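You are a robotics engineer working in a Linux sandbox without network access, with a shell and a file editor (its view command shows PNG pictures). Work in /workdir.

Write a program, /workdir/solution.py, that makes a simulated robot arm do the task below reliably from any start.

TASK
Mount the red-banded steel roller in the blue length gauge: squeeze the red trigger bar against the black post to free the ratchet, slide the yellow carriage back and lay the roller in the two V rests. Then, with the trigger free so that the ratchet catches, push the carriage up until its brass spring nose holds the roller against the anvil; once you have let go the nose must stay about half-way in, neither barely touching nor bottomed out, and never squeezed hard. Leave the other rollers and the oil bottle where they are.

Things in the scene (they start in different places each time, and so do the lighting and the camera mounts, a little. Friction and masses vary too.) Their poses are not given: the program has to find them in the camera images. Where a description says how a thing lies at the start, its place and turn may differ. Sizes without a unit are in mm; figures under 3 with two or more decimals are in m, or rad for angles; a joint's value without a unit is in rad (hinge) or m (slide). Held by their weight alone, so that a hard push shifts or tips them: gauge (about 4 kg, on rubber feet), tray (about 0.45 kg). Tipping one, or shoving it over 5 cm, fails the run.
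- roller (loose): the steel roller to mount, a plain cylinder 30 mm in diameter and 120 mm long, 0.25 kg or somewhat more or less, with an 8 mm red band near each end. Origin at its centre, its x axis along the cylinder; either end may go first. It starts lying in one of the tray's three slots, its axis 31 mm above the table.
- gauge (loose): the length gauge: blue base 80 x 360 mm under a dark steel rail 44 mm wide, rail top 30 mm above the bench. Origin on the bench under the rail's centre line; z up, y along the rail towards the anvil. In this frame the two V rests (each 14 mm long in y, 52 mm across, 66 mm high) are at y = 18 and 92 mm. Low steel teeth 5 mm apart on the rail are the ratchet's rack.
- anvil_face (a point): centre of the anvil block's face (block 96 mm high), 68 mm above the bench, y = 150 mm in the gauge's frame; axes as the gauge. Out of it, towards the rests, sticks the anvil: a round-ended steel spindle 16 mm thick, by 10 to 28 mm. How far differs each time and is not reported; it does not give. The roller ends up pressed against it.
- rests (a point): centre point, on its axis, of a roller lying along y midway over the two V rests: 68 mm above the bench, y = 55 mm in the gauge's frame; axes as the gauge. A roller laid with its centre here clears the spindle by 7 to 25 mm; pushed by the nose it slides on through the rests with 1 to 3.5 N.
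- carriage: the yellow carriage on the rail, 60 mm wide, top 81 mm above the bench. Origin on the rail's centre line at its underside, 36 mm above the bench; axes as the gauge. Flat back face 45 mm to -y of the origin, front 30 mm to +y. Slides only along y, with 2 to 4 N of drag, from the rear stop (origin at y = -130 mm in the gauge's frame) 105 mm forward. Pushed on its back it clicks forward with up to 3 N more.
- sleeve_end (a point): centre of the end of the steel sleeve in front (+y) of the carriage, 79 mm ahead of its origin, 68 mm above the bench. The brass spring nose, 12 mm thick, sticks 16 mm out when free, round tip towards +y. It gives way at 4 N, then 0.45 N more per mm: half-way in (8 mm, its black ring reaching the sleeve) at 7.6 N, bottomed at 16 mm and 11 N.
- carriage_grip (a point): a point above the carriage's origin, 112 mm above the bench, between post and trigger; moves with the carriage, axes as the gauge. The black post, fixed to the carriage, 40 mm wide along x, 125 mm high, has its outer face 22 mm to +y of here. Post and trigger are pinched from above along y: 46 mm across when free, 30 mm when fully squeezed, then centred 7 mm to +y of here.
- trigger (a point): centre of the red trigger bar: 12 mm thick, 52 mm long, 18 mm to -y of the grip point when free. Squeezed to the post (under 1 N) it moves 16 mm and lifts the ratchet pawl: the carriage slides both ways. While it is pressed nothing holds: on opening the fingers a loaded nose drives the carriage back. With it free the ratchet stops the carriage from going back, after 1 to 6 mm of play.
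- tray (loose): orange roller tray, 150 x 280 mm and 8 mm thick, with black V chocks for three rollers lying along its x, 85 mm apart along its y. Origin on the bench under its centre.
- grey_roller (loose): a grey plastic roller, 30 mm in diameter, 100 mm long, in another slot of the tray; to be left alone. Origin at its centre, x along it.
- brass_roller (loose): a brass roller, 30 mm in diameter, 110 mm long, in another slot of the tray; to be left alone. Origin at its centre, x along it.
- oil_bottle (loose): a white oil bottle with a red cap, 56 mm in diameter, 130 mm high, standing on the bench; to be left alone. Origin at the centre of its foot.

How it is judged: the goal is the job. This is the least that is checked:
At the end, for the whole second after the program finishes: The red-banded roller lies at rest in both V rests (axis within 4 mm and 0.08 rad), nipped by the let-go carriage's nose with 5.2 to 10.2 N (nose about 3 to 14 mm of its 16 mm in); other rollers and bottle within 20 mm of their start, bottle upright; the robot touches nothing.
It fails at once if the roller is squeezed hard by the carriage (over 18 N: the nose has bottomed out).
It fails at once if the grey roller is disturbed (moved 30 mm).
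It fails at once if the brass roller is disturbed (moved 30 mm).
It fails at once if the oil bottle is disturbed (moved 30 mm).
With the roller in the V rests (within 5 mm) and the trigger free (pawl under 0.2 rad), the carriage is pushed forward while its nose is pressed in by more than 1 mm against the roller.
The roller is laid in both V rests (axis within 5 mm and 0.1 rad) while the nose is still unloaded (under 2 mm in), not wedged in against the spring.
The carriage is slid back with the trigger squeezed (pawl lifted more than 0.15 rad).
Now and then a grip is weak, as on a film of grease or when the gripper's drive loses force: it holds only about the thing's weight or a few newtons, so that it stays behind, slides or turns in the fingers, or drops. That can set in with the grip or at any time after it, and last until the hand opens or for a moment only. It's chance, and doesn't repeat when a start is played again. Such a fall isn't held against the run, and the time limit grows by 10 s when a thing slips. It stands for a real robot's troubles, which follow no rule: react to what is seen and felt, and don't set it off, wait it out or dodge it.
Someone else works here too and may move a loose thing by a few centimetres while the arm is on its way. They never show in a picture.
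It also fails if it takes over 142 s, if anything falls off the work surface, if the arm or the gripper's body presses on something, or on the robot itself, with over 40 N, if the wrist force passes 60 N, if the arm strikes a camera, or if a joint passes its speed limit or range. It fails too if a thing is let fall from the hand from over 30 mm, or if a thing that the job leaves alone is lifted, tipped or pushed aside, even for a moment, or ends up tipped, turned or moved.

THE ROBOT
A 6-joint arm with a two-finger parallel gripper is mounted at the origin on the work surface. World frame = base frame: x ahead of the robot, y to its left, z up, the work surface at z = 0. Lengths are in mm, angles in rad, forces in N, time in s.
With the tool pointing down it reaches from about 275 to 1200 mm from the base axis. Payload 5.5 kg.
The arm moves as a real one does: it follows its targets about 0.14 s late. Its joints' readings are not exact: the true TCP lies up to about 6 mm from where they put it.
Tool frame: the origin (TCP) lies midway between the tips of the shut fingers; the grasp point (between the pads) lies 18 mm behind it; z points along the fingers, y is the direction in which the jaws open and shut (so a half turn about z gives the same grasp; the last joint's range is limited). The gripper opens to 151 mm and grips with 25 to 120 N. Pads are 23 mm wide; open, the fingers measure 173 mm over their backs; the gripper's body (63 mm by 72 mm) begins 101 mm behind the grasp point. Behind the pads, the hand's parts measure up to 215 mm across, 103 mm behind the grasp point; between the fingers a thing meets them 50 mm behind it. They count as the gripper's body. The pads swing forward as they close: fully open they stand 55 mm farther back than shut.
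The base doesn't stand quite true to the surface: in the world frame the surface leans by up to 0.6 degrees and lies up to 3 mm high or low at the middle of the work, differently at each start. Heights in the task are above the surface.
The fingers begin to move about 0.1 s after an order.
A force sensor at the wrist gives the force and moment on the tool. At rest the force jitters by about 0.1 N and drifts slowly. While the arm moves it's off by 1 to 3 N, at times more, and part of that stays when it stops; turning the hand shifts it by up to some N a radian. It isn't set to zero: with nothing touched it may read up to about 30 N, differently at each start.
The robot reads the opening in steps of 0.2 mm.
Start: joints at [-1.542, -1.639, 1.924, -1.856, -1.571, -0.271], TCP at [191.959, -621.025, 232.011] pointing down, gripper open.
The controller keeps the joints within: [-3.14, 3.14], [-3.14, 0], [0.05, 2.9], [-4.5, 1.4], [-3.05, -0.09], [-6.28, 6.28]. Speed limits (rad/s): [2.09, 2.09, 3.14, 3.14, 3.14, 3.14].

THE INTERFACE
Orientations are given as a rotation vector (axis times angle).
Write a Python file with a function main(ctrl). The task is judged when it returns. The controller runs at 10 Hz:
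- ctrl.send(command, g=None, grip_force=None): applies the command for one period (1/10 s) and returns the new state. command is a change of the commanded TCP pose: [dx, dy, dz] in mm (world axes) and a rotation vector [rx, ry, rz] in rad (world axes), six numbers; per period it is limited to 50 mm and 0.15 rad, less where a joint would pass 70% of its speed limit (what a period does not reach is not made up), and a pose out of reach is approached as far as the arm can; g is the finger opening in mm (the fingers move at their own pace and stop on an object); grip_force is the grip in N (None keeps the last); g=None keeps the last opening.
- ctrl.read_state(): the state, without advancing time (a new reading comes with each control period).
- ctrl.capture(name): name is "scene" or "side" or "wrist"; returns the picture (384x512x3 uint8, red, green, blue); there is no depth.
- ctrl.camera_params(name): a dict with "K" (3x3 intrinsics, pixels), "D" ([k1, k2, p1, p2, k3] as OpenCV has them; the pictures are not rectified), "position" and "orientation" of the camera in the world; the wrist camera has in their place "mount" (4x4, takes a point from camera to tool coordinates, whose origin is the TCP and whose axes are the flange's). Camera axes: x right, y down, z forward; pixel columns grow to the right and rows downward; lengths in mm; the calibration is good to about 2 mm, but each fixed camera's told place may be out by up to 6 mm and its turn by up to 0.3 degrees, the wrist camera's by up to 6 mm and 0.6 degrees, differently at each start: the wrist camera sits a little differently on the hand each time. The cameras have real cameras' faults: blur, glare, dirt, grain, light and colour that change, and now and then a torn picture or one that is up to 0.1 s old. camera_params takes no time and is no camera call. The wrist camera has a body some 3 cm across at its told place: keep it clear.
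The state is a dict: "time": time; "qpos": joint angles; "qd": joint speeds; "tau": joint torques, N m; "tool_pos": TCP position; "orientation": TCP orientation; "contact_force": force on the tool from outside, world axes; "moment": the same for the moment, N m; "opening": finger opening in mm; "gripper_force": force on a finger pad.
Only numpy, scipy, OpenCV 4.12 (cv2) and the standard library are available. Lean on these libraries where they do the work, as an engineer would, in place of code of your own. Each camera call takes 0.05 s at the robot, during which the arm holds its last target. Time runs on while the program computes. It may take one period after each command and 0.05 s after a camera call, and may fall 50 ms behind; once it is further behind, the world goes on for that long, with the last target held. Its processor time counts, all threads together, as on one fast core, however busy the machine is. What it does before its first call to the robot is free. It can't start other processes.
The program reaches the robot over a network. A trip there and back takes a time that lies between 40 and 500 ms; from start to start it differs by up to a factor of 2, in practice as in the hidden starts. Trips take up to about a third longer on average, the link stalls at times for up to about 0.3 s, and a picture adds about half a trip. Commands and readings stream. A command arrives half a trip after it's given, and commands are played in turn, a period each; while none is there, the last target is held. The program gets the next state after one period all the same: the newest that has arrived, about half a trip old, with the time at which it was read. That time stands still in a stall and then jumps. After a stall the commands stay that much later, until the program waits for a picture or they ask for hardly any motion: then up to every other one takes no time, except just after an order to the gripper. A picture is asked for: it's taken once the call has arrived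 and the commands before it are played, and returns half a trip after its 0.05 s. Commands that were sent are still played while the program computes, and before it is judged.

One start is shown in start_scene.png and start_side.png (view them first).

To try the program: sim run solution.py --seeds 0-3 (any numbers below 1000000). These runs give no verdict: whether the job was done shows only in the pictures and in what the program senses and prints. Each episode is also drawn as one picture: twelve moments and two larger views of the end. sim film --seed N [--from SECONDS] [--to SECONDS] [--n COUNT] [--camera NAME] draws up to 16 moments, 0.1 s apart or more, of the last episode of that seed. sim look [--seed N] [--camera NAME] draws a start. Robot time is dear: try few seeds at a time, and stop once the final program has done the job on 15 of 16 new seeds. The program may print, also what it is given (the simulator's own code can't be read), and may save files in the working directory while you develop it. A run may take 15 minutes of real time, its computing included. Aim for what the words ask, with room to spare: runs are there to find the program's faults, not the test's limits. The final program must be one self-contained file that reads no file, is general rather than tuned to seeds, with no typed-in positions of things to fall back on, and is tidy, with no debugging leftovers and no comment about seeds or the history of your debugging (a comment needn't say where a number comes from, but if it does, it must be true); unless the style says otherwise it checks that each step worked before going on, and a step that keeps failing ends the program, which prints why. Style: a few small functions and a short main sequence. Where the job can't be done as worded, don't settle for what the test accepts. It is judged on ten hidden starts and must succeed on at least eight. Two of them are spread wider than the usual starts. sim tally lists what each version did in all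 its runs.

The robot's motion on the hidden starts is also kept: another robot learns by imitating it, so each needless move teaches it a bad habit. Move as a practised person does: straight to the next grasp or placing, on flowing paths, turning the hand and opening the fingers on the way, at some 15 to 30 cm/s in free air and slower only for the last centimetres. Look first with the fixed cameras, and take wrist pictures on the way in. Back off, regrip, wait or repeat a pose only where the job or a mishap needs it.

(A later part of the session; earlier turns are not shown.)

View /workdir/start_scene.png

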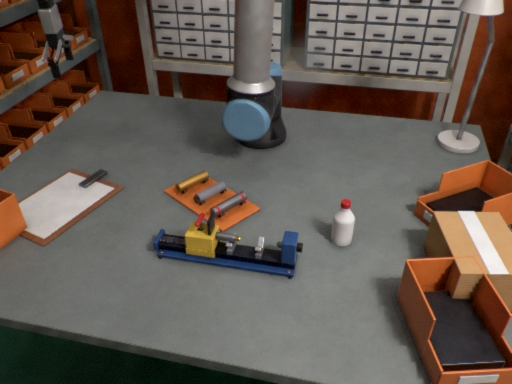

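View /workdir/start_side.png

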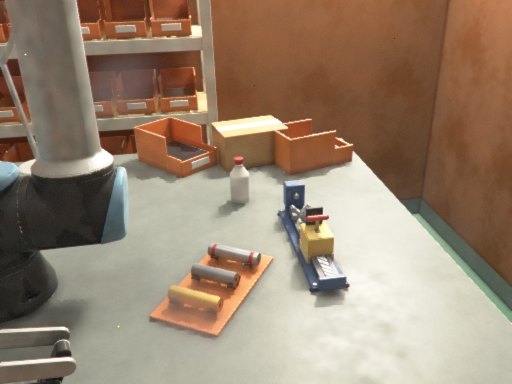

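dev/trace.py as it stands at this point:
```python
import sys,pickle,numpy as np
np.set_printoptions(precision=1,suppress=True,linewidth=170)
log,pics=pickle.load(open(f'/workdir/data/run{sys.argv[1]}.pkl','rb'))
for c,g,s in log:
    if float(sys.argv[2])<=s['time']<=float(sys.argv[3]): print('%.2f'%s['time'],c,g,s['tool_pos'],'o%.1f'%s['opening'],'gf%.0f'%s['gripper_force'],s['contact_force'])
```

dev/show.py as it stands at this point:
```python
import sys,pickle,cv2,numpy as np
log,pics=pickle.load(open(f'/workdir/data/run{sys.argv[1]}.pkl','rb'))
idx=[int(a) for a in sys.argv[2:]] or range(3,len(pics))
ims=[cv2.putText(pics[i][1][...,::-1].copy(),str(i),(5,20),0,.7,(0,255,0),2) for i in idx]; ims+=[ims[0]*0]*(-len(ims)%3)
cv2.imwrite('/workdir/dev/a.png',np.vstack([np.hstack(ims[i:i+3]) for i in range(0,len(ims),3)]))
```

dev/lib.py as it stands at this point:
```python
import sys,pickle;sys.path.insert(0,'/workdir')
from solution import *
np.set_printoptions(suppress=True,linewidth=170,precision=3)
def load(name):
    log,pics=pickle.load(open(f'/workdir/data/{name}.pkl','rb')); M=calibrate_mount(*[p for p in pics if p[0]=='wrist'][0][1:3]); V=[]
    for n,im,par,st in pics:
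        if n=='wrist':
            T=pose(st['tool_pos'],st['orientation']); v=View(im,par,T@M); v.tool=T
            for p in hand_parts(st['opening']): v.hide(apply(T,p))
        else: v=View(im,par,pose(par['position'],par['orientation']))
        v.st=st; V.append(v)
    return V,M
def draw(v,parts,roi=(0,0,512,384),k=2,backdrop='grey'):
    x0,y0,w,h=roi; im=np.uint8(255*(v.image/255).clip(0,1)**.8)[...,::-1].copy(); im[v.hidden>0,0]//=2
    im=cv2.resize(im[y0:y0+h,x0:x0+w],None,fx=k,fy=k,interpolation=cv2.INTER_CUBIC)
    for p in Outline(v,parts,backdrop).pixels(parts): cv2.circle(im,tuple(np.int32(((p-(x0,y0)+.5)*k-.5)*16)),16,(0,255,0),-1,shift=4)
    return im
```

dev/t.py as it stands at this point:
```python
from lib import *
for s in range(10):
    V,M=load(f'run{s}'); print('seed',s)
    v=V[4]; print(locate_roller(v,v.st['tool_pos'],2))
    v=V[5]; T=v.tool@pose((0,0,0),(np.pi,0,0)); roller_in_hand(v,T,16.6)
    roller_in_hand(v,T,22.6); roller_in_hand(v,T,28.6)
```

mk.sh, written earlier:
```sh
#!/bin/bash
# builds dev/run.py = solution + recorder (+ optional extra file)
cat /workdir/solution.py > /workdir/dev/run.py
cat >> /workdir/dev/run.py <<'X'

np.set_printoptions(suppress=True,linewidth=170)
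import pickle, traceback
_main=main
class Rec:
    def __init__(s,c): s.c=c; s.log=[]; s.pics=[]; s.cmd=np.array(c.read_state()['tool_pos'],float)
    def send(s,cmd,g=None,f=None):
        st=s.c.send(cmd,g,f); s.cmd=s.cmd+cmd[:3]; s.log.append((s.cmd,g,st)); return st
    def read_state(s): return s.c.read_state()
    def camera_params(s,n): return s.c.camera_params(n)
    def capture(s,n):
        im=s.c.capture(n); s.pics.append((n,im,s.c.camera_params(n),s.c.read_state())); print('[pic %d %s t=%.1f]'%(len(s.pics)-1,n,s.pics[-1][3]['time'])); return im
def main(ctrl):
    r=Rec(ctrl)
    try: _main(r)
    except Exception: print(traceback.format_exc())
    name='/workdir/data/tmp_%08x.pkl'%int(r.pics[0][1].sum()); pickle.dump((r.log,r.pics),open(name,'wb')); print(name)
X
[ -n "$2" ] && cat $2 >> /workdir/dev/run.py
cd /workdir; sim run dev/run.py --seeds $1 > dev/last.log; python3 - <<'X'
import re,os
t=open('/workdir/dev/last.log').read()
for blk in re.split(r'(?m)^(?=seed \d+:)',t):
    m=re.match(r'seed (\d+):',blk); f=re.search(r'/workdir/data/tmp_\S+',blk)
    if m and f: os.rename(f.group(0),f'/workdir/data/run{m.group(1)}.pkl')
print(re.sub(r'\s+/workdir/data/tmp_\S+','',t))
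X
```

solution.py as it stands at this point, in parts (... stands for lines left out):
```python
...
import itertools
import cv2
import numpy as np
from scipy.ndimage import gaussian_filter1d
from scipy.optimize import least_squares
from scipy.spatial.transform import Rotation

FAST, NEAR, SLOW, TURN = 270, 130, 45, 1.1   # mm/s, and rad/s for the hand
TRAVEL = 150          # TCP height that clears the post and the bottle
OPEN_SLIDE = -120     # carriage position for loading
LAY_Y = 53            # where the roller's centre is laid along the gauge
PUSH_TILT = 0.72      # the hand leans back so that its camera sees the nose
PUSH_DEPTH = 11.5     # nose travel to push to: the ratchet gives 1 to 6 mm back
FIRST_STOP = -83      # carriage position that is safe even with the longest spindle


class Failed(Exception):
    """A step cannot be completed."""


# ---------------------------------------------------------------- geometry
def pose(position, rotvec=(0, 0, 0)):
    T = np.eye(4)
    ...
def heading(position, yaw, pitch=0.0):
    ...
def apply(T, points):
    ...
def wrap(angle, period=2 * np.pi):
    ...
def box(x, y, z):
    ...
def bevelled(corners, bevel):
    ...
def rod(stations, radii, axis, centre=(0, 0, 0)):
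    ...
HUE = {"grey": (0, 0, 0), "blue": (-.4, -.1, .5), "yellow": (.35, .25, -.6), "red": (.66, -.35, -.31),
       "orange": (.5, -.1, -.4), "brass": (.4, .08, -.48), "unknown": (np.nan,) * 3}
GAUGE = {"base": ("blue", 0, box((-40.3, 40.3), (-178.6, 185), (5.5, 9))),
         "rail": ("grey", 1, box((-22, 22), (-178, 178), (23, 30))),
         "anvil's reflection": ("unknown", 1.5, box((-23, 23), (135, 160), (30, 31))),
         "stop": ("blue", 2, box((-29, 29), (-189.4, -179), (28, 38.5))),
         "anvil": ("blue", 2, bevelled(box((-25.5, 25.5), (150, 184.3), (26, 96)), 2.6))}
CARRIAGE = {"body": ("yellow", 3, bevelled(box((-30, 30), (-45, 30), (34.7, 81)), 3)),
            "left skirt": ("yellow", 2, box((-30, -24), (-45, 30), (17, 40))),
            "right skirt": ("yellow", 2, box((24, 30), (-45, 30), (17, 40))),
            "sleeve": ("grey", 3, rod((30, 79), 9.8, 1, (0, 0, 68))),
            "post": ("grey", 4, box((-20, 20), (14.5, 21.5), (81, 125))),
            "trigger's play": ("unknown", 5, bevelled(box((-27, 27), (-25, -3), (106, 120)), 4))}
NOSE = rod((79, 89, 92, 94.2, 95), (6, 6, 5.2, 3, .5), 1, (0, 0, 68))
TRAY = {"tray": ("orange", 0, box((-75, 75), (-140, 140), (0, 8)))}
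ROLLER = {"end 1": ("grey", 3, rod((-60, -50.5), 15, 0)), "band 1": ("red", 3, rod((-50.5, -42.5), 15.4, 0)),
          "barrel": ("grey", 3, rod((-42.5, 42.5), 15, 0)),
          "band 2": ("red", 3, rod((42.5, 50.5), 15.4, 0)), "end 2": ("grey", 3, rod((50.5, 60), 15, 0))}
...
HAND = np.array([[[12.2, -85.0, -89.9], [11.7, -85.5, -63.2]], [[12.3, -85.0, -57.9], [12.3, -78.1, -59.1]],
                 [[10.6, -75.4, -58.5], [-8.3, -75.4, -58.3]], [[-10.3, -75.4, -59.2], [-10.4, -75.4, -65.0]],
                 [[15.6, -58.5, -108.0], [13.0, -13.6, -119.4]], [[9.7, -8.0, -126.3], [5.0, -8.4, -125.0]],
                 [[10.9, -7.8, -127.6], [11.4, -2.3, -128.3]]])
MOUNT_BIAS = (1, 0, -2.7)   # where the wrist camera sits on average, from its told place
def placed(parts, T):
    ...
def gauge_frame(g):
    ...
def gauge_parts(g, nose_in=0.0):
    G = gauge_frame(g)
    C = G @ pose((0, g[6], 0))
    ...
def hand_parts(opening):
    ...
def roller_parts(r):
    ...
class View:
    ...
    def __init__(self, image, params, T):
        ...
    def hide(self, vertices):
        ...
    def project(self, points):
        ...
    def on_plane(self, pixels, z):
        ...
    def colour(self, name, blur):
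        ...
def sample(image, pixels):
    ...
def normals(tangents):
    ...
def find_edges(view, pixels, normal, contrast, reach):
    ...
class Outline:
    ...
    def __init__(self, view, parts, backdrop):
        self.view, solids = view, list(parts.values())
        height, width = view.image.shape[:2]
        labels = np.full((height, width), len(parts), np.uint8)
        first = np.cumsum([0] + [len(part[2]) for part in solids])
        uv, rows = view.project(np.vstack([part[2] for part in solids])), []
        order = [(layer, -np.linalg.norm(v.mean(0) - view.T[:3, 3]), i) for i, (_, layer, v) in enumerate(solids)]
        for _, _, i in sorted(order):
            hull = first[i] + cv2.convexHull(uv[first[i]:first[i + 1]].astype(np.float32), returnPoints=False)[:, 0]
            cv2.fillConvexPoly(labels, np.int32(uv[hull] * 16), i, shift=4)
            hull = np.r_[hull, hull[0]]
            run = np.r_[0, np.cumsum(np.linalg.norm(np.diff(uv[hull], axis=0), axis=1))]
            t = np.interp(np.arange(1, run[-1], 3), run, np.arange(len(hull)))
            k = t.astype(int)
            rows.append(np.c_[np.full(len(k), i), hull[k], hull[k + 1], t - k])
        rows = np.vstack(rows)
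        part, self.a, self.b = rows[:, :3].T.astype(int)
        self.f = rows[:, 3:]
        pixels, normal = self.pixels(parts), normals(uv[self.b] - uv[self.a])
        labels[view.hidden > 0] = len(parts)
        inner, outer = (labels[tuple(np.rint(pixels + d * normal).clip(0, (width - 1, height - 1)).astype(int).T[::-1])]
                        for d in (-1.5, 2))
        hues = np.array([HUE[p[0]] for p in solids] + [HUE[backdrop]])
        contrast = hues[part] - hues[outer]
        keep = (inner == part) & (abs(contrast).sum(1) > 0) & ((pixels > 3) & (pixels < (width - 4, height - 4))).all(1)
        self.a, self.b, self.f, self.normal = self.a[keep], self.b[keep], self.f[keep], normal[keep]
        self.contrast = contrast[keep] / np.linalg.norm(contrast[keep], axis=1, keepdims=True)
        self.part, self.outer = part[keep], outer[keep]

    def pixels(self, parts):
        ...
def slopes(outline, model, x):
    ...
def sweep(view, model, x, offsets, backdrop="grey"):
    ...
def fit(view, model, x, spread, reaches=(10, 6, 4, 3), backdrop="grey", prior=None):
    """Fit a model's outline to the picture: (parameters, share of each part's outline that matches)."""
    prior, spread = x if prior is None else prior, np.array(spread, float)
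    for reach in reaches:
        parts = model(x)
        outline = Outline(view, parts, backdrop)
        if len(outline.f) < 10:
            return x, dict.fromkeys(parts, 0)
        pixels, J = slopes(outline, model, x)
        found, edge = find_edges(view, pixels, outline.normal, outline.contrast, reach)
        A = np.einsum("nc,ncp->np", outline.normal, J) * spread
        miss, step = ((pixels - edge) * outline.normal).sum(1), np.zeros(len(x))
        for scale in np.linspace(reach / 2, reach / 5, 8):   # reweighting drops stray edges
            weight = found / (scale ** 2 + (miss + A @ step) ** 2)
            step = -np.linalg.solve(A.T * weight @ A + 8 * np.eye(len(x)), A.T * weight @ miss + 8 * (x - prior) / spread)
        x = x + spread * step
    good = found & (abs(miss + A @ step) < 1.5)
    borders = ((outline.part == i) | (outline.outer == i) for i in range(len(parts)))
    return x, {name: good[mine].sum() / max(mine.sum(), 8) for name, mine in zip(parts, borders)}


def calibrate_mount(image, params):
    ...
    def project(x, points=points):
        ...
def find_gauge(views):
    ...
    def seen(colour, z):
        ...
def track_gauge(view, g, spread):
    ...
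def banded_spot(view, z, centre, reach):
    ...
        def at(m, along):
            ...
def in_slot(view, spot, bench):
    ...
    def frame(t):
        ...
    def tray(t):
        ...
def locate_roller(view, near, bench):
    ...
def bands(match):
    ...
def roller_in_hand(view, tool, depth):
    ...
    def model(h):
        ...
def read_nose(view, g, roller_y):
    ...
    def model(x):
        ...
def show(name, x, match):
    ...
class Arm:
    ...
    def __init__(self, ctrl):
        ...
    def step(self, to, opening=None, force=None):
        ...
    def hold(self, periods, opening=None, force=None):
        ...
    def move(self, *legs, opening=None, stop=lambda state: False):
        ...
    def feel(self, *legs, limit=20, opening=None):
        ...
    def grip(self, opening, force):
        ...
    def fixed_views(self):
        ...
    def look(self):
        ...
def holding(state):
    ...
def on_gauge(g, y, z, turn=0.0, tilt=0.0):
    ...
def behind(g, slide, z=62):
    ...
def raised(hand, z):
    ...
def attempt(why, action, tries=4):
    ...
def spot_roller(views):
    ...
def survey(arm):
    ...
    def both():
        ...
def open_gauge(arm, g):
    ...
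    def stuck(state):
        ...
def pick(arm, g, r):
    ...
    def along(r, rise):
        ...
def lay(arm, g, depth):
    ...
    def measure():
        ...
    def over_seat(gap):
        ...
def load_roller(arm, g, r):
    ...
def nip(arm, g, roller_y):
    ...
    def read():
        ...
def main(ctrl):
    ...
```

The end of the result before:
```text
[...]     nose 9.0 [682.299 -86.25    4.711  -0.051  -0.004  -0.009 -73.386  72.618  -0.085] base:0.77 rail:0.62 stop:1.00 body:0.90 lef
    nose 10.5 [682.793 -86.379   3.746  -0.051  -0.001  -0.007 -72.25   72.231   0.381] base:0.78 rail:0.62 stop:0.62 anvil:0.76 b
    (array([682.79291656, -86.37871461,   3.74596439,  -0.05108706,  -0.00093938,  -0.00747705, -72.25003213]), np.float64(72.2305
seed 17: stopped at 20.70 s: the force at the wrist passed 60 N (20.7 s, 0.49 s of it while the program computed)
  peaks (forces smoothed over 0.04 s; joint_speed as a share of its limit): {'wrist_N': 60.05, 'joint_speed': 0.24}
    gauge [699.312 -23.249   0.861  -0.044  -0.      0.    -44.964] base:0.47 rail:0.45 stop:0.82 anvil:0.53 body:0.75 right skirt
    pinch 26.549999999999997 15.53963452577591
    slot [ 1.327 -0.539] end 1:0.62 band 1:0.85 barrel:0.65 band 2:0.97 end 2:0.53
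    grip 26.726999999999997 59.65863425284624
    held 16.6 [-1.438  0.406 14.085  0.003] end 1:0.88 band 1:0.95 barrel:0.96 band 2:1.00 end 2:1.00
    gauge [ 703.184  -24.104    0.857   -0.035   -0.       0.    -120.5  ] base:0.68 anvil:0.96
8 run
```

```bash
cd /workdir; python3 dev/trace.py 11 13.5 19 | cut -c1-110; echo; python3 dev/trace.py 15 15.5 19.5 | cut -c1-110; sed -i 's/^    def capture(s,n):/    def dump(s): pickle.dump((s.log,s.pics),open(s.name,"wb"))\n    def capture(s,n):/' dev/mk.sh; python3 - <<'E'
s=open('dev/mk.sh').read()
s=s.replace("""; return im
""","""
        if len(s.pics)==1: s.name='/workdir/data/tmp_%08x.pkl'%int(im.sum()); print(s.name)
        s.dump(); return im
""").replace("""    name='/workdir/data/tmp_%08x.pkl'%int(r.pics[0][1].sum()); pickle.dump((r.log,r.pics),open(name,'wb')); print(name)""","    finally: r.dump()")
open('dev/mk.sh','w').write(s)
E
dev/mk.sh 17 | cut -c1-170; python3 dev/show.py 17 0 3 4 5
```

View /workdir/dev/a.png

```text
13.54 [505.5  72.3 106.9] 62 [505.   72.5 116. ] o72.0 gf0 [-3.9  3.8 -3.6]
13.65 [506.2  72.1  96.5] 62 [505.   72.5 116. ] o72.0 gf0 [-3.8  3.8 -3.7]
13.75 [506.9  71.8  83.6] 62 [505.   72.5 116. ] o72.0 gf0 [-4.   3.5 -3.6]
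13.85 [507.4  71.6  70.6] 62 [505.   72.5 116. ] o72.0 gf0 [-3.9  3.7 -3.8]
13.96 [507.7  71.5  57.6] 62 [505.   72.5 115.8] o72.0 gf0 [-3.8  3.8 -3.4]
14.05 [507.8  71.4  44.8] 62 [505.2  72.4 114.3] o62.7 gf0 [-4.5  3.8 -2.6]
14.15 [507.8  71.4  33. ] 62 [505.4  72.3 110.1] o61.9 gf0 [-4.3  3.3 -4.6]
14.20 [507.8  71.4  23.2] 62 [505.5  72.3 108.2] o61.9 gf0 [-4.2  3.2 -2.9]
14.30 [507.8  71.4  16.6] 62 [506.2  72.1 101.6] o61.9 gf0 [-4.   3.8 -2.8]
14.45 [507.8  71.4  13.2] 62 [507.   71.8  84.7] o61.9 gf0 [-4.1  4.  -3.4]
14.54 [507.8  71.4  12.2] 62 [507.4  71.6  73.1] o61.9 gf0 [-3.7  2.3 -3.6]
14.63 [507.8  71.4  12.2] 10 [507.7  71.5  61.2] o61.9 gf0 [-3.7  3.7 -3.5]
14.71 [507.8  71.4  12.2] 10 [507.8  71.5  51.7] o61.9 gf0 [-4.7  4.8 -3.5]
14.83 [507.8  71.4  12.2] 10 [507.8  71.4  36.7] o61.9 gf0 [-4.1  4.6 -4. ]
14.93 [507.8  71.4  12.2] 10 [507.8  71.5  26.5] o61.9 gf0 [-3.5  4.  -3.8]
15.05 [507.8  71.4  12.2] None [507.6  71.5  18.2] o61.9 gf0 [-4.1  3.4 -4. ]
15.11 [507.8  71.4  12.2] None [507.6  71.5  15.7] o61.9 gf0 [-3.8  3.4 -4.1]
15.11 [507.8  71.4  12.2] None [507.6  71.5  15.7] o61.9 gf0 [-3.8  3.4 -4.1]
15.32 [507.8  71.4  12.2] None [507.7  71.5  12.4] o51.7 gf0 [-4.   3.5 -3.9]
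15.40 [507.8  71.4  12.2] None [507.7  71.5  12.2] o39.6 gf0 [-3.9  3.4 -3.8]
15.49 [507.8  71.4  12.2] None [508.   71.4  12.4] o27.1 gf60 [-8.4  4.8 11.4]
15.63 [507.8  71.4  12.2] None [508.2  71.4  12.6] o26.9 gf59 [-7.7  4.4  7.2]
15.75 [507.8  71.4  14.8] None [508.1  71.4  12.4] o28.7 gf24 [-4.1  3.4 -4.8]
15.85 [507.8  71.4  21.3] None [507.9  71.4  12.3] o29.2 gf14 [-3.7  3.3 -3. ]
15.94 [507.8  71.4  33.6] None [507.9  71.4  12.2] o29.2 gf14 [-3.7  3.3 -2.9]
16.04 [507.8  71.4  52.3] None [507.9  71.4  12.2] o29.2 gf14 [-3.8  3.4 -3. ]
16.14 [507.8  71.4  75.2] None [507.9  71.4  12.2] o29.2 gf14 [-3.7  3.2 -2.9]
16.16 [507.8  71.4 101.4] None [507.9  71.4  12.2] o29.2 gf14 [-3.8  3.4 -2.9]
16.24 [509.3  70.6 124.6] None [507.9  71.4  12.2] o29.2 gf14 [-3.8  3.3 -3.1]
16.46 [513.9  68.2 140.5] None [507.5  71.5  15. ] o29.2 gf13 [-4.7  3.3 -5.3]
16.52 [521.8  64.1 148.4] None [507.5  71.5  18. ] o29.2 gf12 [-4.1  2.7 -5.3]
16.62 [532.3  58.6 150. ] None [507.5  71.5  27.1] o29.2 gf9 [-4.6  4.  -6.2]
16.75 [543.4  52.8 150. ] None [508.1  71.4  48.5] o10.6 gf0 [-5.   3.5 -4.5]
16.83 [543.4  52.8 150. ] 72 [508.   71.4  65.7] o10.1 gf0 [-4.3  3.5 -4. ]
16.93 [543.4  52.8 150. ] 72 [508.3  71.3  87.7] o9.9 gf0 [-4.1  4.4 -3.6]
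17.02 [543.4  52.8 150. ] 72 [509.5  70.8 111.5] o9.9 gf0 [-4.5  2.7 -3.2]
17.07 [543.4  52.8 150. ] None [510.9  70.1 121.8] o9.9 gf0 [-4.5  3.  -3.6]
17.17 [543.4  52.8 150. ] None [515.   67.9 136.5] o9.9 gf0 [-3.8  2.8 -2.3]
17.36 [543.4  52.8 150. ] None [531.   59.5 148.9] o9.9 gf0 [-4.1  3.8 -2.9]
17.45 [543.4  52.8 150. ] None [539.   55.2 149.8] o9.9 gf0 [-3.   2.4 -3.1]

15.55 [ 504.2 -175.    11.4] 10 [ 503.6 -175.8   60.8] o61.9 gf0 [-2.3 -1.6  3.7]
15.65 [ 504.2 -175.    11.4] 10 [ 504.1 -175.3   48.9] o61.9 gf0 [-3.1 -0.7  2.1]
15.76 [ 504.2 -175.    11.4] 10 [ 504.3 -175.1   36.2] o61.9 gf0 [-2.4 -1.   2. ]
15.86 [ 504.2 -175.    11.4] 10 [ 504.  -174.9   27.4] o61.9 gf0 [-2.5 -0.3  2.2]
15.97 [ 504.2 -175.    11.4] None [ 504.2 -175.    21.2] o61.9 gf0 [-2.1 -1.9  3.5]
16.07 [ 504.2 -175.    11.4] None [ 504.2 -175.    16. ] o61.9 gf0 [-2.5 -1.   2.7]
16.17 [ 504.2 -175.    11.4] None [ 504.1 -174.9   13.1] o61.9 gf0 [-2.4 -1.2  2.6]
16.27 [ 504.2 -175.    11.4] None [ 504.1 -174.9   11.8] o55.6 gf0 [-1.8 -1.3  2.8]
16.39 [ 504.2 -175.    11.4] None [ 504.2 -175.    11.5] o35.8 gf0 [-2.2 -1.2  2.9]
16.48 [ 504.2 -175.    11.4] None [ 504.5 -175.3   11.9] o26.9 gf59 [-7.2  1.  16.1]
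16.58 [ 504.2 -175.    11.4] None [ 504.5 -175.3   11.9] o26.9 gf59 [-6.7  0.7 15.8]
16.68 [ 504.2 -175.    14. ] None [ 504.6 -175.3   11.9] o26.7 gf61 [-3.3 -1.3  9.9]
16.78 [ 504.2 -175.    20.5] None [ 504.3 -175.1   11.6] o29.4 gf11 [-2.1 -2.2  3.7]
16.88 [ 504.2 -175.    32.9] None [ 504.3 -175.1   11.5] o29.4 gf11 [-2.  -2.3  3.6]
16.96 [ 504.2 -175.    51.6] None [ 504.3 -175.1   11.5] o29.4 gf11 [-2.  -2.3  3.8]
17.06 [ 504.2 -175.    74.5] None [ 504.3 -175.1   11.5] o29.4 gf11 [-2.  -2.1  3.8]
17.19 [ 504.2 -175.   100.6] None [ 504.3 -175.1   11.6] o29.4 gf10 [-2.3 -2.5  1.9]
17.27 [ 505.2 -171.7  124. ] None [ 504.1 -175.    12.5] o29.4 gf10 [-3.  -2.1  1.3]
17.37 [ 508.2 -161.7  140.2] None [ 504.  -174.9   16.3] o29.4 gf9 [-3.2 -2.5  1.2]
17.49 [ 513.3 -144.3  148.2] None [ 503.9 -174.9   27.4] o29.4 gf7 [-2.9 -2.9  0.4]
17.54 [ 520.3 -121.2  150. ] None [ 504.1 -175.    34.4] o25.1 gf9 [-2.7 -1.2  8.3]
17.64 [527.7 -96.4 150. ] None [ 504.3 -175.1   52.5] o10.1 gf0 [-2.7 -0.5  2.4]
17.79 [527.7 -96.4 150. ] 72 [ 504.7 -175.3   86.1] o9.9 gf0 [-2.  -1.5  4.3]
17.88 [527.7 -96.4 150. ] 72 [ 504.9 -174.2  103.2] o9.9 gf0 [-3.7 -1.3  2.7]
17.98 [527.7 -96.4 150. ] 72 [ 506.4 -169.5  123.3] o9.9 gf0 [-3.2 -2.2  5.5]
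18.06 [527.7 -96.4 150. ] None [ 509.1 -161.   136.2] o9.9 gf0 [-2.8 -1.8  5.1]
18.18 [527.7 -96.4 150. ] None [ 515.  -141.4  146.3] o9.9 gf0 [-2.6 -2.7  2.5]
18.27 [527.7 -96.4 150. ] None [ 521.5 -119.3  149.2] o9.9 gf0 [-1.9 -0.7  2.3]
18.33 [527.7 -96.4 150. ] None [ 524.7 -107.9  149.7] o9.9 gf0 [-2.   1.1  2.5]
seed 17: ran (32.06 s, 0.45 s of it while the program computed)
  peaks (forces smoothed over 0.04 s; joint_speed as a share of its limit): {'wrist_N': 58.74, 'joint_speed': 0.36}
  printed:
    [pic 0 wrist t=0.5]
    [pic 1 scene t=1.3]
    [pic 2 side t=2.1]
    fixed [700.634 -21.201  -0.195  -0.029   0.      0.    -44.977] base:0.65 rail:0.37 stop:0.87 anvil:0.61 body:1.00 left skirt:0.38 right skirt:1.00 sleeve:1.00 post:1
    spot 0.34920537 [ 472.5  -172.5    31.      0.09    0.  ]
    [pic 3 wrist t=6.7]
    gauge [699.643 -23.215   0.984  -0.046   0.     -0.    -44.995] base:0.52 rail:0.42 stop:0.79 anvil:0.56 body:0.71 right skirt:0.93 sleeve:0.72 post:0.58 nose:0.88
    pinch 26.549999999999997 15.583700984716415
    [pic 4 wrist t=13.0]
    spot 0.46658176 [ 475.         -177.5          31.98353721    0.            0.        ]
    tray [ 2.189 87.641  1.649  0.03 ] tray:0.97
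    slot [ 1.426 -0.418] end 1:0.60 band 1:0.85 barrel:0.59 band 2:1.00 end 2:0.56
    grip 26.726999999999997 59.63953983038664
    [pic 5 wrist t=18.9]
    held 16.6 [-1.584  0.402 13.85   0.003] end 1:0.88 band 1:0.95 barrel:0.96 band 2:1.00 end 2:1.00
    gauge [ 703.033  -24.041    0.981   -0.036   -0.      -0.    -120.5  ] base:0.73 rail:0.25 anvil:0.96
    [pic 6 wrist t=23.1]
    nose -17.8 [ 702.016  -23.968   -0.827   -0.046   -0.001   -0.005 -117.407   55.419   -0.641] base:0.52 rail:0.54 stop:0.26 body:0.75 left skirt:0.50 right skirt:0.25
    [pic 7 wrist t=25.9]
    nose -3.2 [701.258 -23.786  -1.865  -0.049  -0.001  -0.01  -81.928  76.251  -0.589] base:0.57 rail:0.51 stop:0.12 body:0.81 left skirt:0.12 right skirt:0.12 sleeve:0.
    [pic 8 wrist t=28.0]
    nose 7.6 [701.15  -23.534  -1.874  -0.049  -0.002  -0.009 -71.386  76.001  -0.751] base:0.53 rail:0.46 stop:1.00 body:0.85 left skirt:0.12 right skirt:0.12 post:0.60 
    [pic 9 wrist t=30.5]
    nose 6.8 [701.819 -23.946  -1.302  -0.048  -0.001  -0.007 -73.893  74.288  -0.86 ] base:0.53 rail:0.58 stop:0.38 anvil:0.24 body:0.91 sleeve:0.12 post:0.67 nose:0.12 
    (array([701.81891033, -23.9462993 ,  -1.3023153 ,  -0.04773716,  -0.00087927,  -0.00732481, -73.89349156]), np.float64(74.28773259002074), np.float64(6.81877585111762
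seed 17 drawn, picture: /workdir/pics/film_41_17.png
1 run
```

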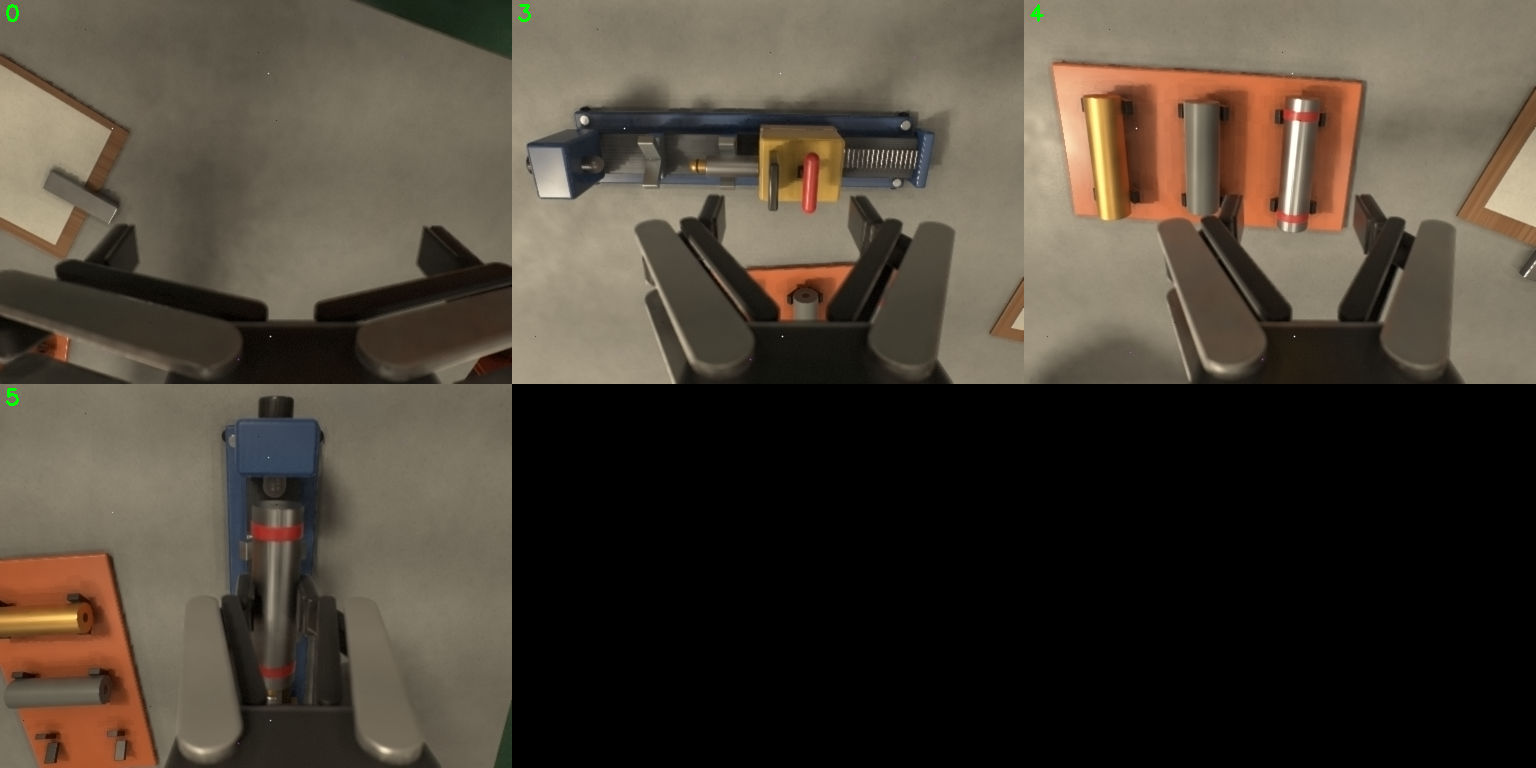

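```bash
cd /workdir; python3 dev/trace.py 17 14.5 21.2 | cut -c1-110 | awk 'NR<16 || NR>36'; cat > dev/t.py <<'E'
from lib import *
V,M=load('run17')
print(np.linalg.inv(pose(MOUNT_BIAS)@pickle.load(open('data/run17.pkl','rb'))[1][0][2]['mount'])@M)
a=draw(V[3],gauge_parts(np.array([699.643,-23.215,0.984,-0.046,0,0,-44.995])),(5,95,430,130),4)
b=np.hstack([draw(V[5],gauge_parts(np.array([703.033,-24.041,0.981,-0.036,0,0,-120.5])),(200,0,143,200),4),draw(V[6],gauge_parts(np.array([702.016,-23.968,-0.827,-0.046,-0.001,-0.005,-117.407])),(200,0,143,200),4),draw(V[7],gauge_parts(np.array([701.258,-23.786,-1.865,-0.049,-0.001,-0.01,-81.928])),(200,0,144,200),4)])
cv2.imwrite('dev/a.png',np.vstack([a,b]))
E
python3 dev/t.py
```

View /workdir/dev/a.png

```text
14.50 [ 476.4 -175.2   16.6] 10 [ 476.4 -175.3   36.6] o61.9 gf0 [ 8.1  0.1 -3.3]
14.60 [ 476.4 -175.2   16.6] 10 [ 476.3 -175.2   27.7] o61.9 gf0 [ 7.6  0.9 -2.9]
14.68 [ 476.4 -175.2   16.6] 10 [ 476.2 -175.1   22.7] o61.9 gf0 [ 7.1  0.5 -3. ]
14.78 [ 476.4 -175.2   16.6] None [ 476.3 -175.2   19.2] o61.9 gf0 [ 7.3  0.3 -3.2]
14.79 [ 476.4 -175.2   16.6] None [ 476.3 -175.2   19. ] o61.9 gf0 [ 7.2  0.4 -3.5]
14.94 [ 476.4 -175.2   16.6] None [ 476.3 -175.2   17. ] o61.4 gf0 [ 7.   0.4 -2.9]
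15.03 [ 476.4 -175.2   16.6] None [ 476.3 -175.2   16.7] o49.0 gf0 [ 7.4  0.4 -2.9]
15.19 [ 476.4 -175.2   16.6] None [ 476.7 -175.4   17. ] o26.7 gf60 [5.2 3.7 7.9]
15.30 [ 476.4 -175.2   16.6] None [ 476.7 -175.4   17. ] o26.7 gf60 [5.5 3.4 7.3]
15.39 [ 476.4 -175.2   19.2] None [ 476.7 -175.4   17.1] o26.7 gf60 [5.7 3.5 7.3]
15.49 [ 476.4 -175.2   25.7] None [ 476.7 -175.4   17. ] o26.7 gf60 [5.6 3.4 7.4]
15.57 [ 476.4 -175.2   38.1] None [ 476.7 -175.4   17. ] o26.7 gf60 [5.7 3.3 7.4]
15.68 [ 476.4 -175.2   56.8] None [ 476.7 -175.4   17. ] o26.7 gf60 [5.7 3.5 7.3]
15.77 [ 476.4 -175.2   79.7] None [ 476.7 -175.4   17. ] o26.7 gf60 [5.6 3.3 7.4]
15.85 [ 476.4 -175.2  105.8] None [ 476.7 -175.4   17.1] o26.7 gf60 [7.  2.6 4.2]
18.10 [703.1  51.7 111. ] None [697.6  46.3 132.2] o26.5 gf61 [ 9.9 -0.1 -5.1]
19.06 [703.3  49.9 109.1] None [702.8  51.8 110.7] o26.5 gf61 [ 8.1 -0.4 -5.4]
19.14 [703.7  45.4 104.5] None [702.8  51.8 110.7] o26.5 gf61 [ 8.1 -0.4 -5.5]
19.27 [704.2  39.3  96.5] None [702.8  51.8 110.7] o26.5 gf61 [ 8.1 -0.5 -5.5]
19.36 [704.7  33.9  85.8] None [702.8  51.8 110.7] o26.5 gf61 [ 8.  -0.5 -5.3]
19.46 [704.9  31.1  75.4] None [702.8  51.8 110.7] o26.5 gf61 [ 8.2 -0.5 -5.4]
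19.59 [705.   30.5  66.6] None [702.9  51.2 110.2] o26.5 gf61 [ 8.2 -0.5 -5.4]
19.67 [705.   30.5  60.7] None [703.1  49.9 108.9] o26.5 gf61 [ 8.4  0.3 -5. ]
19.80 [705.   30.5  57.8] None [703.7  44.5 102.9] o26.5 gf61 [ 8.6 -0.3 -5.7]
19.89 [705.   30.5  56.4] None [703.8  40.9  97.9] o26.5 gf61 [ 8.2 -0.5 -5.8]
19.99 [705.   30.5  56.1] None [704.4  36.8  91. ] o26.5 gf61 [ 7.3 -0.9 -6.2]
20.08 [705.   30.5  56.1] None [704.6  33.5  82.2] o26.5 gf61 [ 7.8 -1.  -6.4]
20.17 [705.   30.5  56.1] 55 [704.7  31.7  74.2] o26.5 gf61 [ 9.  -1.6 -6.7]
20.27 [705.   30.5  56.1] 55 [704.6  30.8  66.5] o26.5 gf61 [ 8.8 -0.4 -5.3]
20.36 [705.   30.5  56.1] 55 [704.6  30.7  61.4] o26.5 gf61 [ 8.5 -0.5 -6.2]
20.50 [705.   30.5  61.5] 55 [704.4  30.5  58.1] o26.5 gf65 [-14.5   1.5  30.6]
20.60 [705.   30.5  75. ] 55 [704.6  30.5  57.9] o26.5 gf67 [-22.3   2.6  43.1]
20.70 [705.   30.5  96.6] 55 [704.7  30.5  57.8] o26.5 gf67 [-24.5   2.9  46.1]
20.79 [704.9  27.7 120.8] 55 [704.6  30.5  57.5] o30.4 gf3 [ 1.5 -0.5  0.1]
20.90 [704.5  18.1 138.2] 55 [705.   30.5  56.3] o47.6 gf0 [ 8.2 -0.6 -2.7]
21.00 [703.9   0.3 147.5] 55 [705.   30.5  56.2] o55.0 gf0 [ 8.3 -0.6 -2.8]
21.10 [703.  -24.1 150.2] 55 [704.8  30.5  58. ] o55.0 gf0 [ 8.5 -0.8 -3.8]
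21.18 [702.  -51.1 150.3] 55 [704.7  30.6  62.8] o55.0 gf0 [ 8.1 -1.6 -4.7]
[[ 1.     0.007 -0.002  0.155]
 [-0.007  1.    -0.001  1.909]
 [ 0.002  0.001  1.     4.359]
 [ 0.     0.     0.     1.   ]]
```

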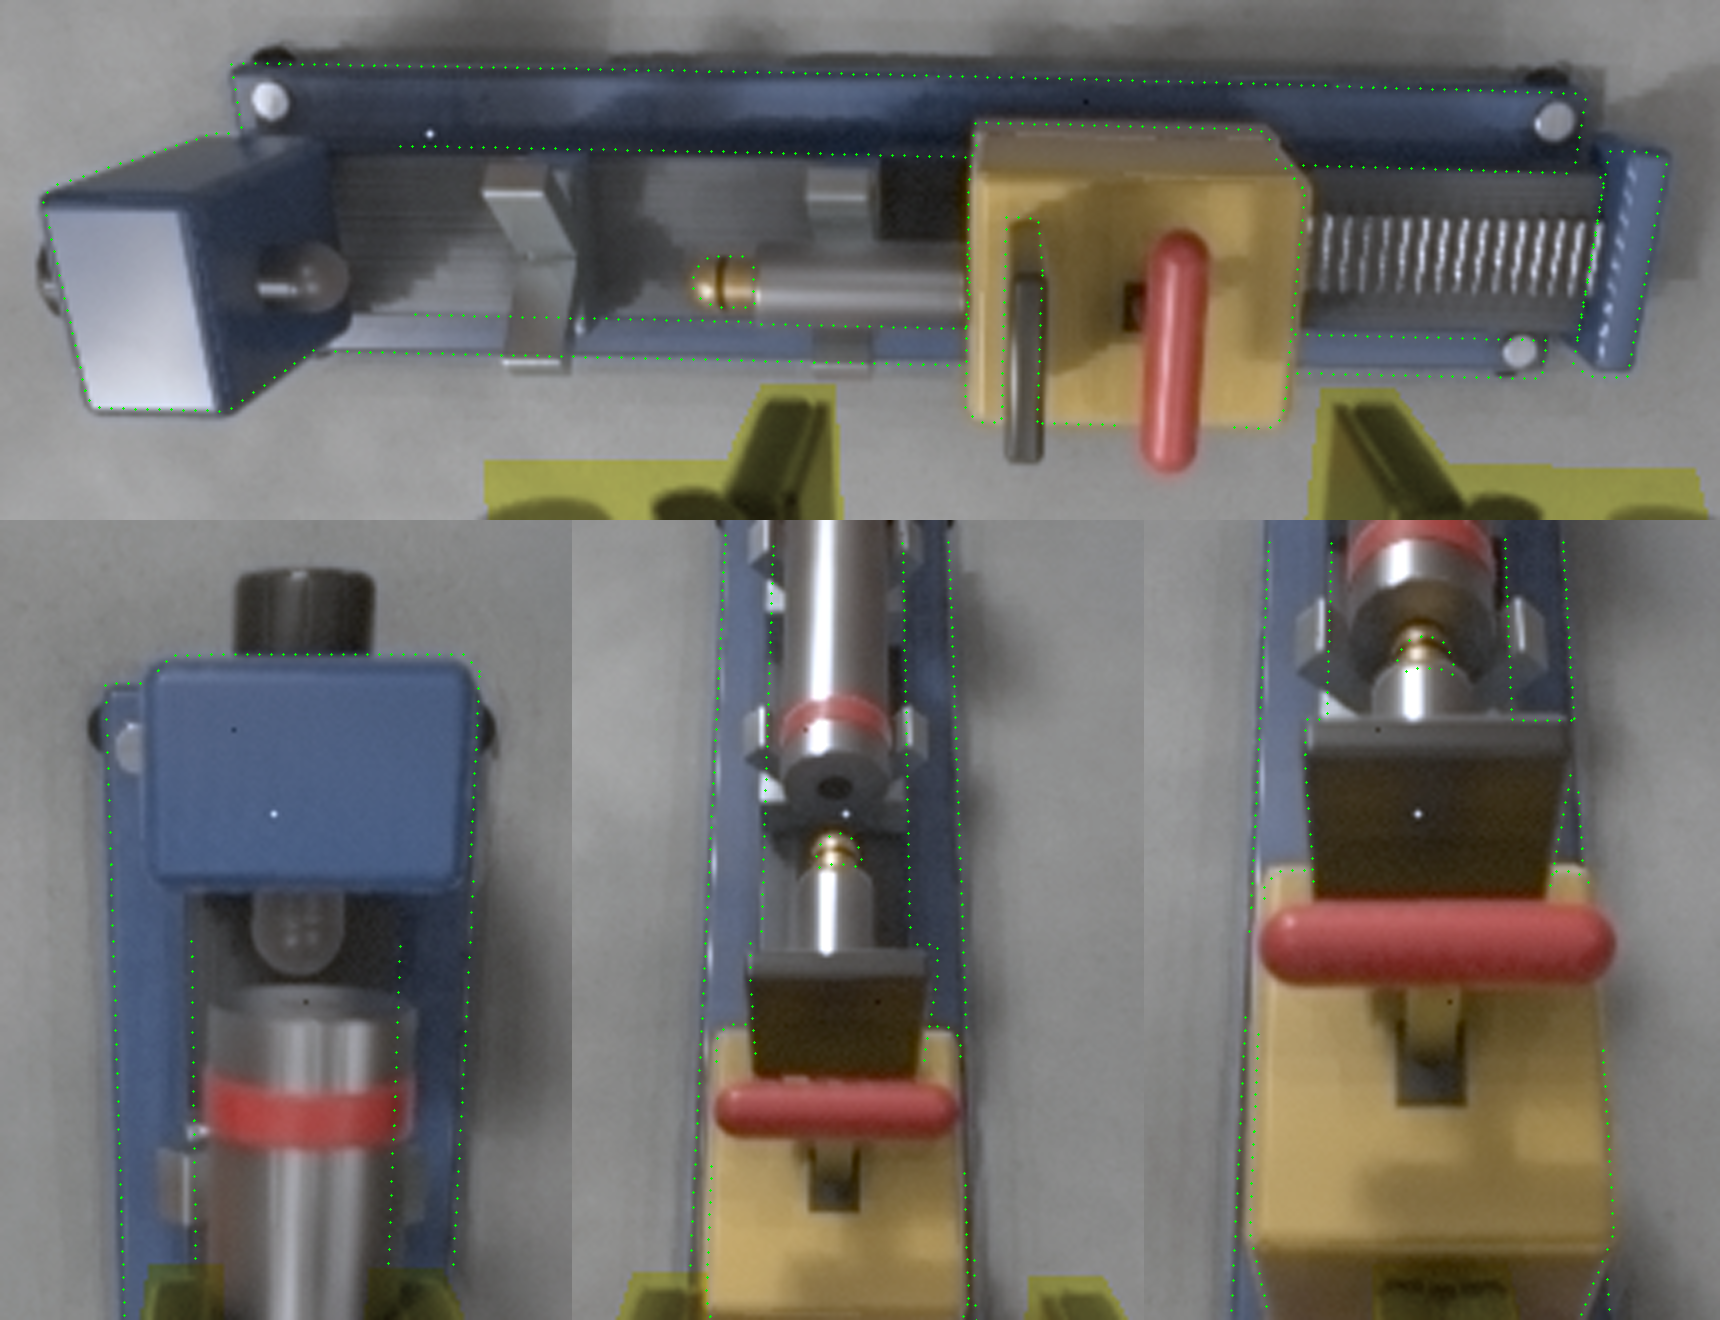

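```bash
cd /workdir; cp dev/last.log dev/l17.log; sim tally | tail -20; cat > dev/t.py <<'E'
from lib import *
for s,t,g in ((2,5.5,(684,-40)),(3,5.0,(663,-62)),(8,6.1,(702,19)),(9,4.8,(680,-60))):
    log,pics=pickle.load(open(f'data/run{s}.pkl','rb')); T=[l[2]['time'] for l in log]; P=np.array([l[2]['tool_pos'] for l in log])
    p=np.array([np.interp(t,T,P[:,k]) for k in range(3)]); print(s,t,pics[3][3]['time'],p,np.linalg.norm(p-(*g,0)),np.linalg.norm(p[:2]-g),np.linalg.norm(pics[3][3]['tool_pos']-(*g,0)))
E
python3 dev/t.py
python3 - <<'E'
s=open('solution.py').read()
s=s.replace('''        self.part, self.outer = part[keep], outer[keep]
''','''        self.part, self.outer = part[keep], outer[keep]
        self.bleed = 1.0 * hues[self.part].any(1) - hues[self.outer].any(1)   # which way colour would spread
''')
a=s.index('        A = np.einsum("nc,ncp->np"'); b=s.index("    good = found & (abs(miss + A")
s=s[:a]+'''        # One more unknown takes up how far all the colours bleed or shrink in this light.
        A = np.c_[np.einsum("nc,ncp->np", outline.normal, J) * spread, BLEED * outline.bleed]
        miss, step = ((pixels - edge) * outline.normal).sum(1), np.zeros(len(x) + 1)
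        for scale in np.linspace(reach / 2, reach / 5, 8):   # reweighting drops stray edges
            weighted = A.T * found / (scale ** 2 + (miss + A @ step) ** 2)
            step = -np.linalg.solve(weighted @ A + 8 * np.eye(len(step)),
                                    weighted @ miss + 8 * np.r_[(x - prior) / spread, 0])
        x = x + spread * step[:-1]
'''+s[b:]
s=s.replace("FIRST_STOP =","BLEED = 1\nFIRST_STOP =",1)
open('solution.py','w').write(s)
E
cat > dev/t.py <<'E'
from lib import *
import solution as S
S.show=lambda *a:None
import builtins; S.print=lambda *a:None
for s in range(18):
    V,M=load(f'run{s}'); W=[v for v in V[3:] if hasattr(v,'tool')]; g0=find_gauge(V[1:3]); out=[]
    hv=[v for v in W if 22<v.st['opening']<32][0]
    for b in (1e-3,1):
        S.BLEED=b
        g=track_gauge(W[0],g0,(20,20,8,.1,.003,.003,10)); r,_=locate_roller(W[1],W[1].st['tool_pos'],g[2])
        hv.hidden[:]=0; [hv.hide(apply(hv.tool,p)) for p in hand_parts(27)]
        T=hv.tool@pose((0,0,0),(np.pi,0,0)); h=roller_in_hand(hv,T,16.6); hv.hide(apply(T@pose((0,0,16.6)),rod((-62,62),17,0)))
        g1=g.copy(); g1[6]=-120.5; g2=track_gauge(hv,g1,(20,20,8,.1,.001,.001,.1))
        out+=[g[2],r[2]-31,h[2],g2[2]-g[2],*(g2-g)[:2],99]
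    print(s,np.round(out,1))
E
python3 dev/t.py
```

```text
version 1, dev/probe0.py: 2 runs, on seeds 0-1; peak wrist force 0 N, highest fall 0 mm, largest shift of a thing to be left alone 0 mm
version 2, dev/probe0.py: 14 runs, on seeds 2-15; peak wrist force 0 N, highest fall 0 mm, largest shift of a thing to be left alone 0 mm
version 3, dev/probe1.py: 1 runs, on seeds 1; peak wrist force 2 N, highest fall 0 mm, largest shift of a thing to be left alone 0 mm
version 4, dev/run.py: 1 runs, on seeds 1; peak wrist force 37 N, highest fall 0 mm, largest shift of a thing to be left alone 1 mm
version 5, dev/run.py: 3 runs, on seeds 1-3; peak wrist force 61 N, highest fall 0 mm, largest shift of a thing to be left alone 0 mm
version 6, dev/run.py: 1 runs, on seeds 1; peak wrist force 15 N, highest fall 0 mm, largest shift of a thing to be left alone 0 mm
version 7, dev/run.py: 4 runs, on seeds 0,2-4; peak wrist force 60 N, highest fall 0 mm, largest shift of a thing to be left alone 11 mm
version 8, dev/run.py: 6 runs, on seeds 2,5-9; peak wrist force 16 N, highest fall 6 mm, largest shift of a thing to be left alone 6 mm
version 9, dev/run.py: 8 runs, on seeds 10-17; peak wrist force 60 N, highest fall 1 mm, largest shift of a thing to be left alone 3 mm
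version 10, dev/run.py: 1 runs, on seeds 17; peak wrist force 59 N, highest fall 0 mm, largest shift of a thing to be left alone 1 mm
The program as it stands hasn't run.
2 5.5 6.5167 [ 625.681 -126.702  172.528] 201.7035873207124 104.49070730650726 166.35032548106926
3 5.0 6.4 [ 529.66  -245.274  184.028] 291.95049606544706 226.6469691926105 167.890647071953
8 6.1 7.0083 [666.342 -69.839 170.196] 195.27014591158945 95.72832956229064 170.10594691929225
9 4.8 5.7 [ 634.712 -137.866  171.529] 193.7430472952402 90.07856827447075 166.57796307082495
0 [ 4.1  4.9 16.2  1.  -0.6 -2.  99.   3.9  4.9 16.2  0.7 -0.6 -1.9 99. ]
1 [ 2.   2.3 17.   0.3  1.4 -1.2 99.   2.   2.9 17.1  0.4  1.3 -1.2 99. ]
2 [ 0.6 -0.  17.5 -5.1 -0.1 -2.8 99.   1.2  2.1 17.5 -1.1 -0.2 -2.8 99. ]
3 [ 1.  -1.5 16.3 -0.3 -0.3 -2.3 99.   1.1  1.3 16.2  0.3 -0.4 -2.3 99. ]
4 [ 5.1  5.1 17.2  0.2  1.  -1.1 99.   6.   6.4 17.2  0.2  0.9 -0.7 99. ]
5 [ 0.2  1.4 14.7  0.8  1.5 -2.3 99.   0.1  2.7 14.7  0.8  1.5 -2.2 99. ]
6 [ 4.5  4.2 17.3 -0.   1.  -1.5 99.   5.8  5.3 17.5 -0.2  0.7 -1.1 99. ]
7 [ 4.1  0.8 17.7 -0.6 -0.6 -2.  99.   3.9  2.7 17.6 -0.2 -0.4 -1.9 99. ]
8 [ 3.5  2.  17.3 -3.1  1.9  0.8 99.   3.8  3.2 17.1 -1.6  1.8  0.8 99. ]
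9 [ 1.3  1.8 17.  -0.7  1.4 -0.1 99.   0.8  2.4 17.1 -0.1  1.5  0.1 99. ]
10 [ 3.3  3.5 16.7 -1.   0.5 -1.7 99.   3.2  3.4 16.7 -1.2  0.5 -1.7 99. ]
11 [ 2.1 -1.8 17.  -2.   0.9 -0.4 99.   2.5  0.9 17.1 -0.3  0.7 -0.3 99. ]
12 [ 7.   3.6 15.4 -1.9  0.3  1.2 99.   7.8  5.4 15.4 -0.3  0.   1.3 99. ]
13 [ 1.5  1.8 17.1  0.4 -0.4 -0.6 99.   1.5  3.2 17.1  0.4 -0.5 -0.6 99. ]
14 [ 4.9  2.1 15.  -3.9  0.1  1.2 99.   5.6  2.4 15.  -1.6 -0.4  0.7 99. ]
15 [ 3.4 -2.6 15.8 -2.  -1.9 -0.8 99.   3.5 -1.3 15.9 -2.3 -1.9 -0.9 99. ]
Traceback (most recent call last):
  File "/workdir/dev/t.py", line 10, in <module>
    g=track_gauge(W[0],g0,(20,20,8,.1,.003,.003,10)); r,_=locate_roller(W[1],W[1].st['tool_pos'],g[2])
  File "/workdir/solution.py", line 303, in track_gauge
    g = sweep(view, gauge_parts, g, {0: shifts, 1: shifts, 3: np.arange(-.25, .26, .05)})
  File "/workdir/solution.py", line 223, in sweep
    outline = Outline(view, model(x), backdrop)
                            ~~~~~^^^
  File "/workdir/solution.py", line 99, in gauge_parts
    G = gauge_frame(g)
  File "/workdir/solution.py", line 95, in gauge_frame
    return heading(g[:3], g[3]) @ pose((0, 0, 0), (g[4], g[5], 0))
                   ~^^^^
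TypeError: 'NoneType' object is not subscriptable
```

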